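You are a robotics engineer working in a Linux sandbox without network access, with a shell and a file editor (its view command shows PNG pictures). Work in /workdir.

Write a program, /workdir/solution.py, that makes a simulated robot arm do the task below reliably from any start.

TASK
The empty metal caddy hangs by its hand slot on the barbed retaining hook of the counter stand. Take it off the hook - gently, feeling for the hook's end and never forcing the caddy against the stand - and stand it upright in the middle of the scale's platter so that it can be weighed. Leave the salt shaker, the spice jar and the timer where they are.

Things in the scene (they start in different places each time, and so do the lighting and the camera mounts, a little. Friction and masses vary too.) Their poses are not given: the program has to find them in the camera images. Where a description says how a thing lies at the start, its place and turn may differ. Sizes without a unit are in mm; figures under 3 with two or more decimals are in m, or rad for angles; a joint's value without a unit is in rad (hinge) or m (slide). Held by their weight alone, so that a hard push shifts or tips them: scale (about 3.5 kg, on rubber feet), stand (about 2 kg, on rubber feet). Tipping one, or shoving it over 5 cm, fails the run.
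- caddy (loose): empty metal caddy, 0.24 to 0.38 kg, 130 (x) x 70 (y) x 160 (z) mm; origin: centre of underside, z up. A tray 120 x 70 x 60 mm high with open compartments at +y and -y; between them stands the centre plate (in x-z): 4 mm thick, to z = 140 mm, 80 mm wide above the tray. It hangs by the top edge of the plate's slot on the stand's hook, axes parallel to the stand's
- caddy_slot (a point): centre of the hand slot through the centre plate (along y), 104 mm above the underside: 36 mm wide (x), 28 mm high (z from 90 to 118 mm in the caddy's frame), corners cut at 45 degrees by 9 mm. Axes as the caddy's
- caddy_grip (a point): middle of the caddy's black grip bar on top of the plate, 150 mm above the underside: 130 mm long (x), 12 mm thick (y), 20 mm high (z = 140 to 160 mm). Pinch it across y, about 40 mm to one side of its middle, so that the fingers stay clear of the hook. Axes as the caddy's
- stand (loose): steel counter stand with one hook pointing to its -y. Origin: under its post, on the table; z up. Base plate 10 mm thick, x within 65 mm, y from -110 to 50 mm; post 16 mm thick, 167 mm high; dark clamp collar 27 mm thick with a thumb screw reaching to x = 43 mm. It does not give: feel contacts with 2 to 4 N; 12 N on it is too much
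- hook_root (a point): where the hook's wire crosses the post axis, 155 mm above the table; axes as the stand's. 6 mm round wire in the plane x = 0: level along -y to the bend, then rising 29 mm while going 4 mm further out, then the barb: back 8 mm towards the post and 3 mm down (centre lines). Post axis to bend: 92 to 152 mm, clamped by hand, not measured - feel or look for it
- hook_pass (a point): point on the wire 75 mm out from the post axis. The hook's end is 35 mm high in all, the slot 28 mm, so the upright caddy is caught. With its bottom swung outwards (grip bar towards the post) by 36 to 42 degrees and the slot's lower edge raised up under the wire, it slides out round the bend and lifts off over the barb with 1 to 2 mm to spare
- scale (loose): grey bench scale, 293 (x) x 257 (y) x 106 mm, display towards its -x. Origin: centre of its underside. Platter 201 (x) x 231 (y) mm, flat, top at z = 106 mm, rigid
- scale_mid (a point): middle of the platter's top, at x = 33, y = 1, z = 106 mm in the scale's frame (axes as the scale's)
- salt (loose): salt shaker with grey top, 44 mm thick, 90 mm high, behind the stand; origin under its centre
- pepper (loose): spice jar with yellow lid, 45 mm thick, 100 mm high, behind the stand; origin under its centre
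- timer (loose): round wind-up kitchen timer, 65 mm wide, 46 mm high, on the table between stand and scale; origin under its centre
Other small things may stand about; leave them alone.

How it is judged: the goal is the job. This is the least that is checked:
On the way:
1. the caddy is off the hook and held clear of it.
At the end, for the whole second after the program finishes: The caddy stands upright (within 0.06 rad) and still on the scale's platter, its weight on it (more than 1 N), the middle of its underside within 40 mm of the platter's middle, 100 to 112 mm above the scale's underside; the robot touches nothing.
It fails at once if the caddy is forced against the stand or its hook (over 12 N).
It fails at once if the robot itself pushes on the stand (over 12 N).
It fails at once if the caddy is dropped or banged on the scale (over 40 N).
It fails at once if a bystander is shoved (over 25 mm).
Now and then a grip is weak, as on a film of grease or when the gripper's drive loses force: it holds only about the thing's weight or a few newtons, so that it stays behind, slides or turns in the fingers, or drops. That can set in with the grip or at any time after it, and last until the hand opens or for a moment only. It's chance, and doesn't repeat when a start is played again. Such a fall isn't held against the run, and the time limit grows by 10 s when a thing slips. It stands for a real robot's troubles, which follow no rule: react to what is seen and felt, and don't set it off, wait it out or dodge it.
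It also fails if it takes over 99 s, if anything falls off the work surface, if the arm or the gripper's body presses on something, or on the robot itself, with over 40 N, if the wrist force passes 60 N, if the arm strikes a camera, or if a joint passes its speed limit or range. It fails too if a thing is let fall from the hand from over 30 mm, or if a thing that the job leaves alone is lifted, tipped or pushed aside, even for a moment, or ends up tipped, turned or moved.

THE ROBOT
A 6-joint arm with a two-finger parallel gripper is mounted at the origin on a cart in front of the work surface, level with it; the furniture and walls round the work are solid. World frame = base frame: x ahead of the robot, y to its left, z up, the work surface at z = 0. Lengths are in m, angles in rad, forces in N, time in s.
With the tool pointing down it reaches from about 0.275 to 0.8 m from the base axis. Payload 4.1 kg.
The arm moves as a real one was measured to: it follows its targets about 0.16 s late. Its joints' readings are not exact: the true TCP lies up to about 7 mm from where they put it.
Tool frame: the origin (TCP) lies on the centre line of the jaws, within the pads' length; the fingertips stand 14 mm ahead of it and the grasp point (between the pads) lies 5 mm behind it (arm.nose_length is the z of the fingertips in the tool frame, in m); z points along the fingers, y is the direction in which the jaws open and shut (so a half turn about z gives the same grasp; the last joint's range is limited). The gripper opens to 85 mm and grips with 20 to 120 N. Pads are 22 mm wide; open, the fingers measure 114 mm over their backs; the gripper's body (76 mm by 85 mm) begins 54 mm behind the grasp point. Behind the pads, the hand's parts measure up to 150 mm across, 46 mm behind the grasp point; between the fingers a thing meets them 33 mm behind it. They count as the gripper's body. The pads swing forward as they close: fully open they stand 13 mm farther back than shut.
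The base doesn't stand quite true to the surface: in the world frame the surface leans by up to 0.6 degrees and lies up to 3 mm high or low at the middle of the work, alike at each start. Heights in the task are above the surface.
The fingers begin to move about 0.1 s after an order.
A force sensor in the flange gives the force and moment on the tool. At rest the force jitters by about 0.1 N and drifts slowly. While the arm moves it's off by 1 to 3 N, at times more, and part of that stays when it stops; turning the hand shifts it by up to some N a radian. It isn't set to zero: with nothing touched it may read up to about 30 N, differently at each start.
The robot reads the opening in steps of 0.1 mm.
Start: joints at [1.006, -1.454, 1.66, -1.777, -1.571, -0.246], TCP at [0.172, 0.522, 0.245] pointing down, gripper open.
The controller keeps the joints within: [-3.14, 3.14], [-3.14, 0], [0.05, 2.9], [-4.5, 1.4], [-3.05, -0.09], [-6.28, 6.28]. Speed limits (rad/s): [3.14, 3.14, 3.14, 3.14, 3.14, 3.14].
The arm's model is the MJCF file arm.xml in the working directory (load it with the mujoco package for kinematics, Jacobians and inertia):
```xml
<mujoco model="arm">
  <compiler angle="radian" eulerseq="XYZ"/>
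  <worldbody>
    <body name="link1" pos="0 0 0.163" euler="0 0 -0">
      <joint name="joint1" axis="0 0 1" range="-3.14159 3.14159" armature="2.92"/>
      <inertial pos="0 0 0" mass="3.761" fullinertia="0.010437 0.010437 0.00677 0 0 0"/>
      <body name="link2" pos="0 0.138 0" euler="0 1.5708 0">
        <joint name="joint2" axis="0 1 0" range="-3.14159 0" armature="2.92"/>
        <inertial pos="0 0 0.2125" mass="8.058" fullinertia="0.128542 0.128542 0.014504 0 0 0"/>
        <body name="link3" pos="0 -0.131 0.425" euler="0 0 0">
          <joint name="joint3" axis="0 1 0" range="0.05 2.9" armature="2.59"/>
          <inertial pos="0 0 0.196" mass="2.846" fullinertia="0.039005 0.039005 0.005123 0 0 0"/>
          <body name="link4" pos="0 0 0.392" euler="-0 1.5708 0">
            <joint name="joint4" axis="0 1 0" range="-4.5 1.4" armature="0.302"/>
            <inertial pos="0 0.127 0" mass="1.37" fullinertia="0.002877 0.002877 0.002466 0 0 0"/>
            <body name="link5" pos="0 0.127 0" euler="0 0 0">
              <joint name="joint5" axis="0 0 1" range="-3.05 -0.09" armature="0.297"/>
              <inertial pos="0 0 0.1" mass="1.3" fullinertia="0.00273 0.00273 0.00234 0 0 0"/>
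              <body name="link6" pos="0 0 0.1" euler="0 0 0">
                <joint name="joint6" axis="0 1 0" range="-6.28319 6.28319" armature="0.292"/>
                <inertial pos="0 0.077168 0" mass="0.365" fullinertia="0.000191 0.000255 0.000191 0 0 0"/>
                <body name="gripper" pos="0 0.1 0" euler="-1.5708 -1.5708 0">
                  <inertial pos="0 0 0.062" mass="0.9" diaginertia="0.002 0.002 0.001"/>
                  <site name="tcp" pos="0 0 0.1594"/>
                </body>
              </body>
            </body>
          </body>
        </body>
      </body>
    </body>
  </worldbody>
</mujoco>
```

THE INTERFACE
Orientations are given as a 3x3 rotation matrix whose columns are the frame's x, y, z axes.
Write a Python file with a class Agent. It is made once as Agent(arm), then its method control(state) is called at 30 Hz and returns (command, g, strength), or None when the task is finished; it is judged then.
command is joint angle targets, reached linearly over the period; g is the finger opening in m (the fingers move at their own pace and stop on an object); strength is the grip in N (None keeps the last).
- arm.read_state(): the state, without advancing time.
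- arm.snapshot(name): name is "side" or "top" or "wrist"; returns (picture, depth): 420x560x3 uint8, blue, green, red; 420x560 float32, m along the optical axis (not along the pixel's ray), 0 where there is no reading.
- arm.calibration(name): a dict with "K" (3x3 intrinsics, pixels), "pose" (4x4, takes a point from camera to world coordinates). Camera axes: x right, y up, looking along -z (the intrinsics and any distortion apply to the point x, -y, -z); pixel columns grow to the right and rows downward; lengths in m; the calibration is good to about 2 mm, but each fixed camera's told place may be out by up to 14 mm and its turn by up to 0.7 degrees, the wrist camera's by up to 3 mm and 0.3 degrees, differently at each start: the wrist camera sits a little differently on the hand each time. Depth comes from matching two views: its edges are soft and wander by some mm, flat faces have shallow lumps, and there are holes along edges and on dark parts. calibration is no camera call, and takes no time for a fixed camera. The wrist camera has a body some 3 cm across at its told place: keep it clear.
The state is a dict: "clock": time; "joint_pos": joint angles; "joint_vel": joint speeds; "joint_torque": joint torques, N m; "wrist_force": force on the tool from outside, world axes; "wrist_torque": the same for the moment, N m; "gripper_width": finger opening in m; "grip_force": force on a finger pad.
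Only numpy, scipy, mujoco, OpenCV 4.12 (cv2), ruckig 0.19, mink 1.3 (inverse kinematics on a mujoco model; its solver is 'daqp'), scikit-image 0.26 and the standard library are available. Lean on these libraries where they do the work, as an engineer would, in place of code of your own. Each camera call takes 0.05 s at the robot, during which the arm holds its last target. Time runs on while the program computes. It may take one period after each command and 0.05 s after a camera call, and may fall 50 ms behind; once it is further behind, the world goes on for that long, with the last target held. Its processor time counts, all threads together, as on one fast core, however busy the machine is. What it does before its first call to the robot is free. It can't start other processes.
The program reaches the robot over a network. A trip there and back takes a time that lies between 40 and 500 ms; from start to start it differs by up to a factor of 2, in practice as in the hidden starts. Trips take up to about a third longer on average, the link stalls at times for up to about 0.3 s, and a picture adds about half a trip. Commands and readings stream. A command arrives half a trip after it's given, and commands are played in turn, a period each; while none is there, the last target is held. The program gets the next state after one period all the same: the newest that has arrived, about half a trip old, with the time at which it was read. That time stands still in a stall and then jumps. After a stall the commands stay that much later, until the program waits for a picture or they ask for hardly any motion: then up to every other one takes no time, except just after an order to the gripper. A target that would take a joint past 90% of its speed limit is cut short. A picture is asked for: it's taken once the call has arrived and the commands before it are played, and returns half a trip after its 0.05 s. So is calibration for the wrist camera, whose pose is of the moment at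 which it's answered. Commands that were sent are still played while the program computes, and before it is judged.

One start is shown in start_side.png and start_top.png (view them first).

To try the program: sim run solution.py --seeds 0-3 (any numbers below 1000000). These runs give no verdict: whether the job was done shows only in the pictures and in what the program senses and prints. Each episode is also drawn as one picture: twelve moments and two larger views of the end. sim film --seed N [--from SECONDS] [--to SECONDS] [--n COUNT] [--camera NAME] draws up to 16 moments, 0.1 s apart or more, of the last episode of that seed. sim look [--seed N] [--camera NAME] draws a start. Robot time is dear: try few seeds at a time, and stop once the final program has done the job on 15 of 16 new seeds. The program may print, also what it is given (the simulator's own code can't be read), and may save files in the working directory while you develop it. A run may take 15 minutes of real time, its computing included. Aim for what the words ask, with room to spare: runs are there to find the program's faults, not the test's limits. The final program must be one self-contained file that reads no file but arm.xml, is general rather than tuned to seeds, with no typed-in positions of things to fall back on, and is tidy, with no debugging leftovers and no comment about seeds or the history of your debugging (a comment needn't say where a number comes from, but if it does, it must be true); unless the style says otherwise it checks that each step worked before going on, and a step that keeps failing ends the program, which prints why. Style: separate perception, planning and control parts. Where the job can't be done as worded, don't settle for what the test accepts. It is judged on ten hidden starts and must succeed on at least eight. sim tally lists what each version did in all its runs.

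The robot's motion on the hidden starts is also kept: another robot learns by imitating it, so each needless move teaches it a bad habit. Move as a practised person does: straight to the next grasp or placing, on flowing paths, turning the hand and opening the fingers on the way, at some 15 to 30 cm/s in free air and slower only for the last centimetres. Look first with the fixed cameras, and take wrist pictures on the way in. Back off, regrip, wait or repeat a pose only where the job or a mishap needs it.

View /workdir/start_side.png

View /workdir/start_top.png

```bash
cd /workdir; ls -la; sim --help; sim run --help; sim look --help; sim film --help; nproc; python -V
```

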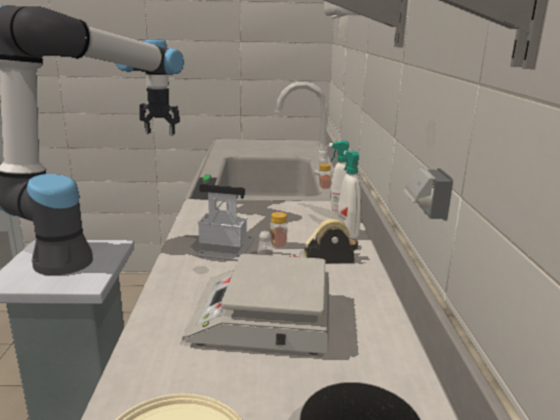

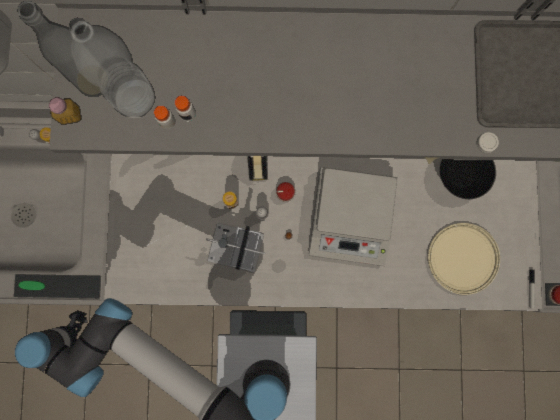

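```text
total 600
drwxr-xr-x  3 agent agent   4096 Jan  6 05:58 .
drwxr-xr-x 23 root  root    4096 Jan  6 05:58 ..
-rw-r--r--  1 agent agent   1908 Jan  1  1970 arm.xml
drwxr-xr-x  2 agent agent   4096 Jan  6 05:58 pics
-rw-r--r--  1 agent agent 258420 Jan  1  1970 start_side.png
-rw-r--r--  1 agent agent 333226 Jan  1  1970 start_top.png
usage: sim [-h] {run,look,film,tally} ...

positional arguments:
  {run,look,film,tally}

options:
  -h, --help            show this help message and exit
usage: sim run [-h] [--seeds SEEDS] [--film] program

positional arguments:
  program

options:
  -h, --help     show this help message and exit
  --seeds SEEDS
  --film
usage: sim look [-h] [--seed SEED] [--camera CAMERA]

options:
  -h, --help       show this help message and exit
  --seed SEED
  --camera CAMERA
usage: sim film [-h] [--seed SEED] [--from START] [--to STOP] [--n N]
                [--camera CAMERA]

options:
  -h, --help       show this help message and exit
  --seed SEED
  --from START
  --to STOP
  --n N
  --camera CAMERA
4
Python 3.13.15
```

```bash
cd /workdir; ls pics; for s in 1 2 3; do sim look --seed $s; done; sim look --seed 1 --camera wrist; ls pics; sim tally
```

```text
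picture: /workdir/pics/look_1.png
picture: /workdir/pics/look_2.png
picture: /workdir/pics/look_3.png
picture: /workdir/pics/look_4.png
look_1.png
look_2.png
look_3.png
look_4.png
no runs yet
```

View /workdir/pics/look_1.png

View /workdir/pics/look_2.png

View /workdir/pics/look_3.png

View /workdir/pics/look_4.png

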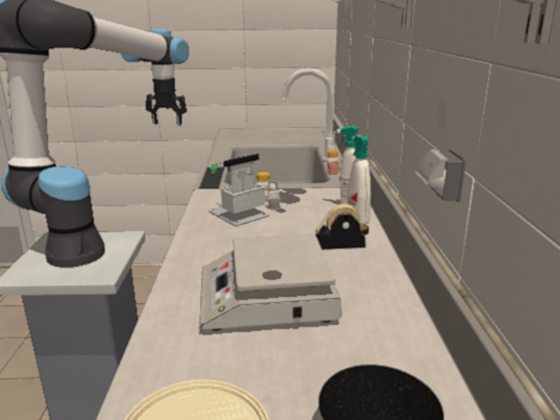

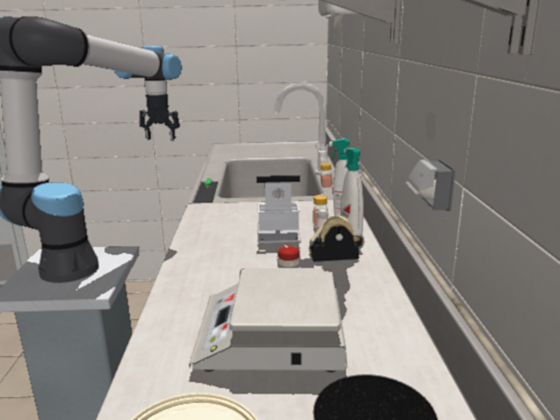

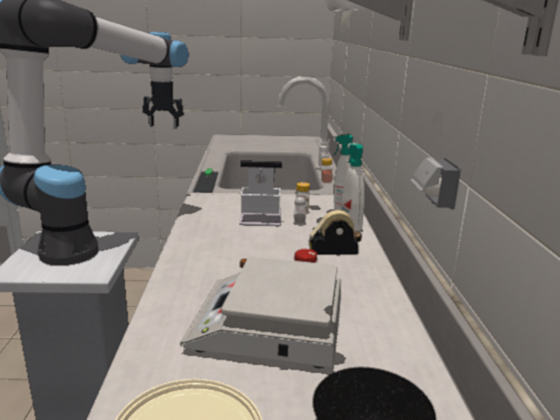

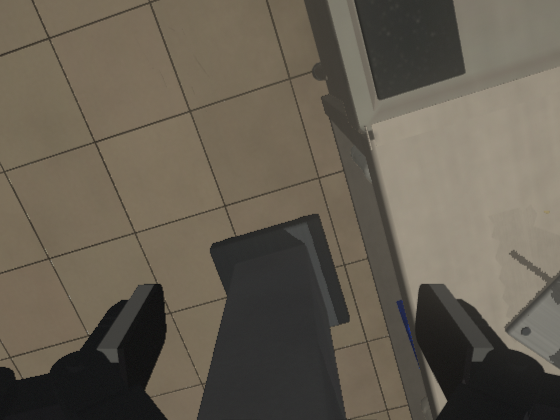

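```bash
cd /workdir; mkdir -p dev/data; cat > dev/grab.py <<'E'
import numpy as np, pickle, time, os
class Agent:
    def __init__(s, arm):
        s.arm=arm; s.n=0
        print([a for a in dir(arm) if not a.startswith('_')], arm.nose_length)
    def control(s, st):
        d={}
        d['st']=st
        for c in ('top','side','wrist'):
            t=s.arm.read_state()['clock']
            d[c]=s.arm.snapshot(c); t1=s.arm.read_state()['clock']
            d[c+'_cal']=s.arm.calibration(c); t2=s.arm.read_state()['clock']
            print(c,t,t1,t2)
        n=len([f for f in os.listdir('/workdir/dev/data') if f.startswith('fix')])
        pickle.dump(d,open(f'/workdir/dev/data/fix_{n}_{os.getpid()}.pkl','wb'))
        print(n,os.getpid(),st)
        for c in ('top','side','wrist'): print(d[c+'_cal'])
        return None
E
sim run dev/grab.py --seeds 0-0; ls dev/data
```

```text
seed 0: ran (2.07 s)
  peaks (forces smoothed over 0.04 s; joint_speed as a share of its limit): {'wrist_N': 0.02, 'joint_speed': 0.0}
  printed:
    ['IKError', 'calibration', 'nose_length', 'read_state', 'snapshot'] 0.014
    top 0.0 0.1667 0.1667
    side 0.1667 0.3833 0.3833
    wrist 0.3833 0.6167 0.7167
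    0 992 {'clock': 0.0, 'joint_pos': array([ 1.0059  , -1.4535  ,  1.660008, -1.777296, -1.5708  , -0.246108]), 'joint_vel': array([ 1.02172802e-03, -5.83004536e-04, -1.45203825e-03, -6.84045598e-04,
           -1.91401422e-03,  3.69026094e-05]), 'joint_torque': array([ 3.31090187e-01, -2.82060594e+01, -2.26258143e+01, -2.54258968e+00,
            8.45076799e-03,  1.46767148e-02]), 'wrist_force': array([  6.03341375,  11.0508024 , -18.47530072]), 'wrist_torque': array([ 0.27871442, -0.3573363 , -0.12158072]), 'grip_force': 0.0, 'gripper_width': 0.085384}
    {'K': array([[542.40769577,   0.        , 271.33042094],
           [  0.        , 542.40769577, 208.45737657],
           [  0.        ,   0.        ,   1.        ]]), 'pose': array([[-3.02813579e-03,  9.93543675e-01, -1.13409858e-01,
             3.74619308e-01],
           [-9.99995291e-01, -3.06508884e-03, -1.51469207e-04,
             2.87024378e-02],
           [-4.98102564e-04,  1.13408865e-01,  9.93548278e-01,
             1.80025184e+00],
           [ 0.00000000e+00,  0.00000000e+00,  0.00000000e+00,
             1.00000000e+00]])}
    {'K': array([[496.14965506,   0.        , 274.80108163],
           [  0.        , 496.14965506, 211.73624142],
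           [  0.        ,   0.        ,   1.        ]]), 'pose': array([[ 0.99937416,  0.02702195, -0.02282746,  0.51189059],
           [-0.03059012,  0.33613931, -0.94131536, -1.22685311],
           [-0.01776297,  0.94142455,  0.33675555,  0.5763057 ],
           [ 0.        ,  0.        ,  0.        ,  1.        ]])}
    {'K': array([[430.34126467,   0.        , 278.30391969],
           [  0.        , 430.34126467, 203.23296937],
           [  0.        ,   0.        ,   1.        ]]), 'pose': array([[ 0.94945138,  0.30002562,  0.09234019,  0.19015536],
           [-0.31391232,  0.90644047,  0.2825327 ,  0.59544187],
           [ 0.00106616, -0.29723778,  0.95480289,  0.37395059],
           [ 0.        ,  0.        ,  0.        ,  1.        ]])}
1 run
fix_0_992.pkl
```

```bash
cd /workdir; mv dev/data/fix_0_992.pkl dev/data/f0.pkl; cat > dev/v.py <<'E'
import pickle,numpy as np,cv2,sys
def cloud(dep,cal):
    K,P=cal['K'],cal['pose']; v,u=np.mgrid[:dep.shape[0],:dep.shape[1]]
    p=np.stack([(u-K[0,2])/K[0,0]*dep,-(v-K[1,2])/K[1,1]*dep,-dep],-1)
    return p@P[:3,:3].T+P[:3,3]
def hm(dep,cal,lo=-0.02,hi=0.25):
    z=cloud(dep,cal)[...,2]
    im=cv2.applyColorMap(np.clip((z-lo)/(hi-lo)*255,0,255).astype(np.uint8),cv2.COLORMAP_TURBO); im[dep==0]=0
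    return im
if __name__=='__main__':
    d=pickle.load(open(sys.argv[1],'rb'))
    rows=[]
    for c,(x,y) in (('top',(170,140)),('side',(140,160))):
        im,dep=d[c]; h=hm(dep,d[c+'_cal'])
        rows.append(np.hstack([cv2.resize(a[y:y+190,x:x+250],None,fx=3.5,fy=3.5,interpolation=cv2.INTER_NEAREST) for a in (im,h)]))
    cv2.imwrite('/workdir/pics/v.png',np.vstack(rows))
E
python dev/v.py dev/data/f0.pkl
python - <<'E'
import mujoco,pickle,numpy as np
np.set_printoptions(precision=4,suppress=True)
d=pickle.load(open('/workdir/dev/data/f0.pkl','rb'))
m=mujoco.MjModel.from_xml_path('/workdir/arm.xml');D=mujoco.MjData(m);D.qpos[:]=d['st']['joint_pos'];mujoco.mj_kinematics(m,D)
T=np.eye(4);T[:3,:3]=D.site_xmat[0].reshape(3,3);T[:3,3]=D.site_xpos[0]
print(T);print(np.linalg.inv(T)@d['wrist_cal']['pose'])
E
```

View /workdir/pics/v.png

```text
[[ 0.3134  0.9496 -0.      0.1724]
 [ 0.9496 -0.3134 -0.      0.5223]
 [-0.      0.     -1.      0.2453]
 [ 0.      0.      0.      1.    ]]
[[-0.0005  0.9548  0.2972  0.0751]
 [ 1.      0.0008 -0.0009 -0.006 ]
 [-0.0011  0.2972 -0.9548 -0.1287]
 [ 0.      0.      0.      1.    ]]
```

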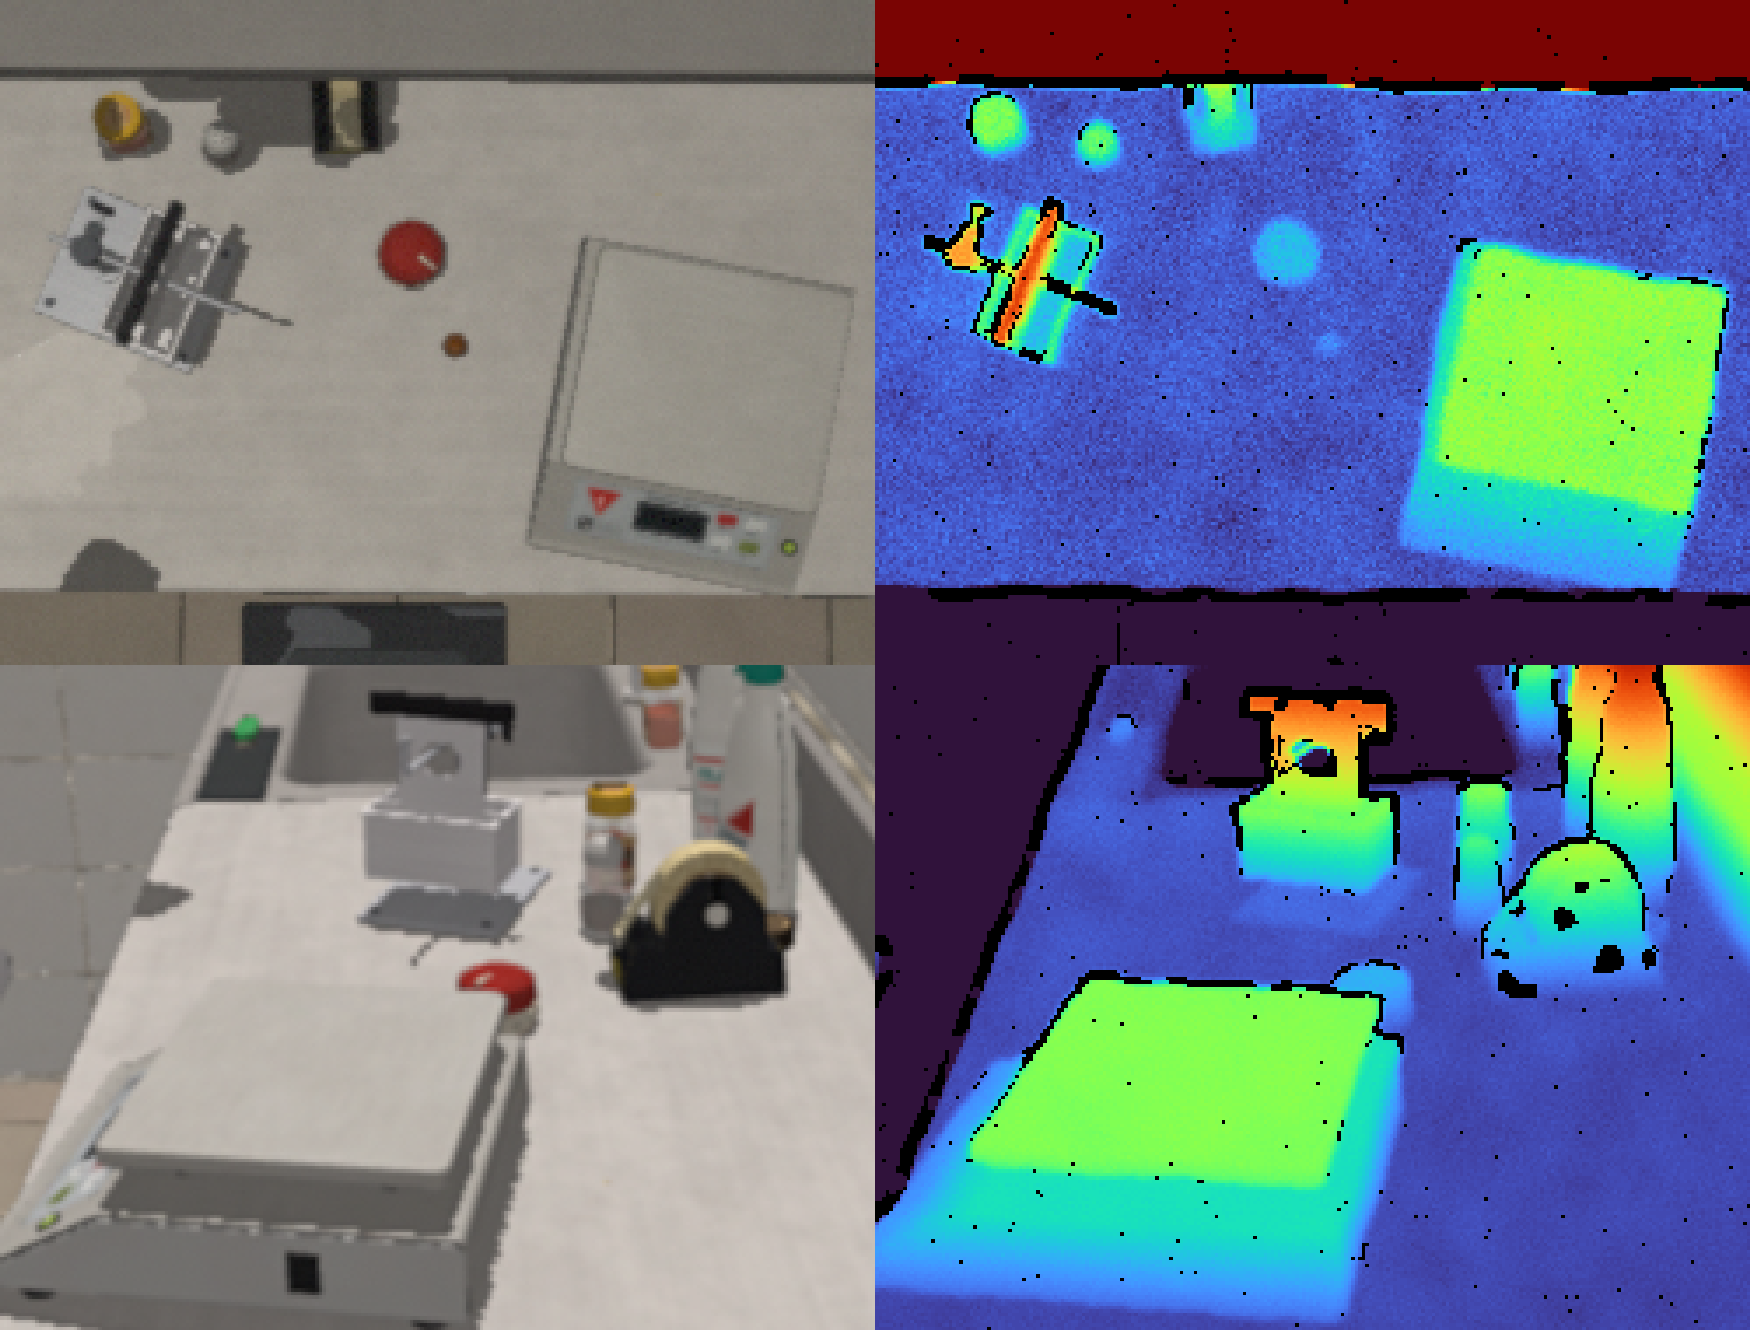

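```bash
cd /workdir; cat > dev/cspace.py <<'E'
import numpy as np, cv2
from scipy import ndimage as ni
# hook centre line (u outward, w up) in mm; the caddy is placed by its slot centre
P=[(-150,0),(0,0),(4,29),(-4,26)]
H=np.vstack([np.linspace(P[i],P[i+1],int(np.hypot(*np.subtract(P[i],P[i+1]))*4)) for i in range(3)])
B=[(-2,2,14,36),(-2,2,-104,-14),(-6,6,36,56),(33,35,-104,-44),(-35,-33,-104,-44)]
def clr(u,w,th):
    c,s=np.cos(th),np.sin(th)
    du=H[:,0]-u[...,None];dw=H[:,1]-w[...,None]
    n=du*c+dw*s; d=-du*s+dw*c
    r=1e9
    for a,b,e,f in B:
        r=np.minimum(r,np.hypot(np.maximum(0,np.maximum(a-n,n-b)),np.maximum(0,np.maximum(e-d,d-f))).min(-1))
    return r-3
if __name__=='__main__':
  us=np.arange(-50,20,.25);ws=np.arange(45,-15,-.25);U,W=np.meshgrid(us,ws);ims=[]
  for deg in (36,39,42,45,48,52):
    C=clr(U,W,np.radians(deg))
    best=0
    for t in np.arange(0,7,.1):
        L,_=ni.label(C>t); a=L[np.argmin(abs(ws-0)),np.argmin(abs(us+20))]
        if a and a in L[0]: best=t
    print(deg,best)
    im=cv2.applyColorMap(np.clip(C/8*255,0,255).astype(np.uint8),cv2.COLORMAP_TURBO);im[C<0]=0
    im=cv2.resize(im,None,fx=2,fy=2,interpolation=0)
    for u in range(-50,20,10): cv2.line(im,((u+50)*8,0),((u+50)*8,999),(128,128,128) if u else (255,255,255))
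    for w in range(-10,45,10): cv2.line(im,(0,(45-w)*8),(999,(45-w)*8),(128,128,128) if w else (255,255,255))
    cv2.putText(im,str(deg),(5,20),0,.7,(255,255,255),2);ims.append(im)
  cv2.imwrite('/workdir/pics/v.png',np.vstack([np.hstack(ims[:3]),np.hstack(ims[3:])]))
E
python dev/cspace.py
cat > dev/explore.py <<'E'
import numpy as np, pickle, os, cv2, mujoco
from scipy.spatial.transform import Rotation as Ro
from scipy import ndimage as ni
def cloud(dep,cal):
    K,P=cal['K'],cal['pose']; v,u=np.mgrid[:dep.shape[0],:dep.shape[1]]
    p=np.stack([(u-K[0,2])/K[0,0]*dep,-(v-K[1,2])/K[1,1]*dep,-dep],-1)
    return p@P[:3,:3].T+P[:3,3]
class Agent:
    def __init__(s, arm):
        s.arm=arm; s.m=mujoco.MjModel.from_xml_path('/workdir/arm.xml'); s.d=mujoco.MjData(s.m); s.gen=s.run(); s.log=[]; s.out={}; s.g=0.085
    def fk(s,q):
        s.d.qpos[:]=q; mujoco.mj_kinematics(s.m,s.d); mujoco.mj_comPos(s.m,s.d)
        return s.d.site_xpos[0].copy(), s.d.site_xmat[0].reshape(3,3).copy()
    def ik(s,p,R,q):
        q=q.copy()
        for i in range(6):
            a,b=s.fk(q); J=np.zeros((6,6)); mujoco.mj_jacSite(s.m,s.d,J[:3],J[3:],0)
            q+=np.linalg.solve(J,np.r_[p-a,Ro.from_matrix(R@b.T).as_rotvec()])
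        return q
    def move(s,p,R,T):
        a,b=s.fk(s.q); r=Ro.from_matrix(R@b.T).as_rotvec(); n=int(T*30)
        for i in range(1,n+1):
            t=i/n; t=t**3*(10-15*t+6*t*t)
            s.q=s.ik(a+(p-a)*t,Ro.from_rotvec(r*t).as_matrix()@b,s.q); yield
    def wait(s,T):
        for i in range(int(T*30)): yield
    def snap(s,k,c='wrist'):
        im,dep=s.arm.snapshot(c); s.out[k]=dict(im=im,dep=dep,cal=s.arm.calibration(c),st=s.arm.read_state()); return s.out[k]
    def run(s):
        s.q=s.st['joint_pos'].copy()
        o=s.snap('top','top'); s.snap('side','side'); s.snap('w0')
        P=cloud(o['dep'],o['cal'])
        ws=(o['dep']>0)&(P[...,0]>.28)&(P[...,0]<.66)&(abs(P[...,1])<.42)
        z0=np.median(P[ws][:,2])
        m=ws&(P[...,2]-z0>.178)&(P[...,2]-z0<.215)
        L,n=ni.label(ni.binary_dilation(m)); k=np.argmax(np.bincount(L[m])); Q=P[m&(L==k)]
        c=Q.mean(0); x=np.linalg.svd(Q[:,:2]-c[:2])[2][0]; x*=np.sign(x[0]); x=np.r_[x,0]; c[2]=.19
        y=np.cross([0,0,1],x); R=np.c_[x,-y,[0,0,-1]]
        print(c,np.degrees(np.arctan2(x[1],x[0])),z0)
        yield from s.move(c-.04*x+.05*y+[0,0,.13],R,2.2); yield from s.wait(.5); s.snap('w1')
        yield from s.move(c-.04*x+[0,0,.08],R,.7); yield from s.wait(.5); s.snap('w2')
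        yield from s.move(c-.04*x-.0*y+[0,0,.04],R,.7); s.g=.045; yield from s.wait(.6); s.snap('w3')
        yield from s.move(c+.0*x-.04*y+[0,0,.05],R,.7); s.g=.012; yield from s.wait(.8); s.snap('w4')
        s.out['log']=s.log
        pickle.dump(s.out,open(f'/workdir/dev/data/ex_{c[0]:.4f}.pkl','wb')); print(f'ex_{c[0]:.4f}')
    def control(s, st):
        s.st=st
        try: next(s.gen)
        except StopIteration: return None
        s.log.append((st,s.q.copy(),s.g))
        return s.q,s.g,40
E
sim run dev/explore.py --seeds 0-2
```

View /workdir/pics/v.png

```text
36 1.3
39 1.9000000000000001
42 2.5
45 3.0
48 3.5
52 4.0
seed 0: stopped at 0.77 s: the program stopped with an error, or used up its computing time (0.77 s)
  peaks (forces smoothed over 0.04 s; joint_speed as a share of its limit): {'wrist_N': 0.02, 'joint_speed': 0.0}
  printed:
    Traceback (most recent call last):
      File "/workdir/dev/explore.py", line 48, in control
        try: next(s.gen)
             ~~~~^^^^^^^
      File "/workdir/dev/explore.py", line 36, in run
        L,n=ni.label(ni.binary_dilation(m)); k=np.argmax(np.bincount(L[m])); Q=P[m&(L==k)]
                                               ~~~~~~~~~^^^^^^^^^^^^^^^^^^^
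    ValueError: attempt to get argmax of an empty sequence
seed 1: ran (9.82 s)
  peaks (forces smoothed over 0.04 s; joint_speed as a share of its limit): {'wrist_N': 0.82, 'joint_speed': 0.22}
  printed:
    [0.65883023 0.30391817 0.19      ] 72.46334643764628 0.09195440787103726
    ex_0.6588
seed 2: ran (9.43 s)
  peaks (forces smoothed over 0.04 s; joint_speed as a share of its limit): {'wrist_N': 0.84, 'joint_speed': 0.23}
  printed:
    [0.57781327 0.18547721 0.19      ] -2.1524319044230804 0.022285478151119253
    ex_0.5778
seed 1 drawn, picture: /workdir/pics/film_4_1.png
seed 2 drawn, picture: /workdir/pics/film_4_2.png
3 run
```

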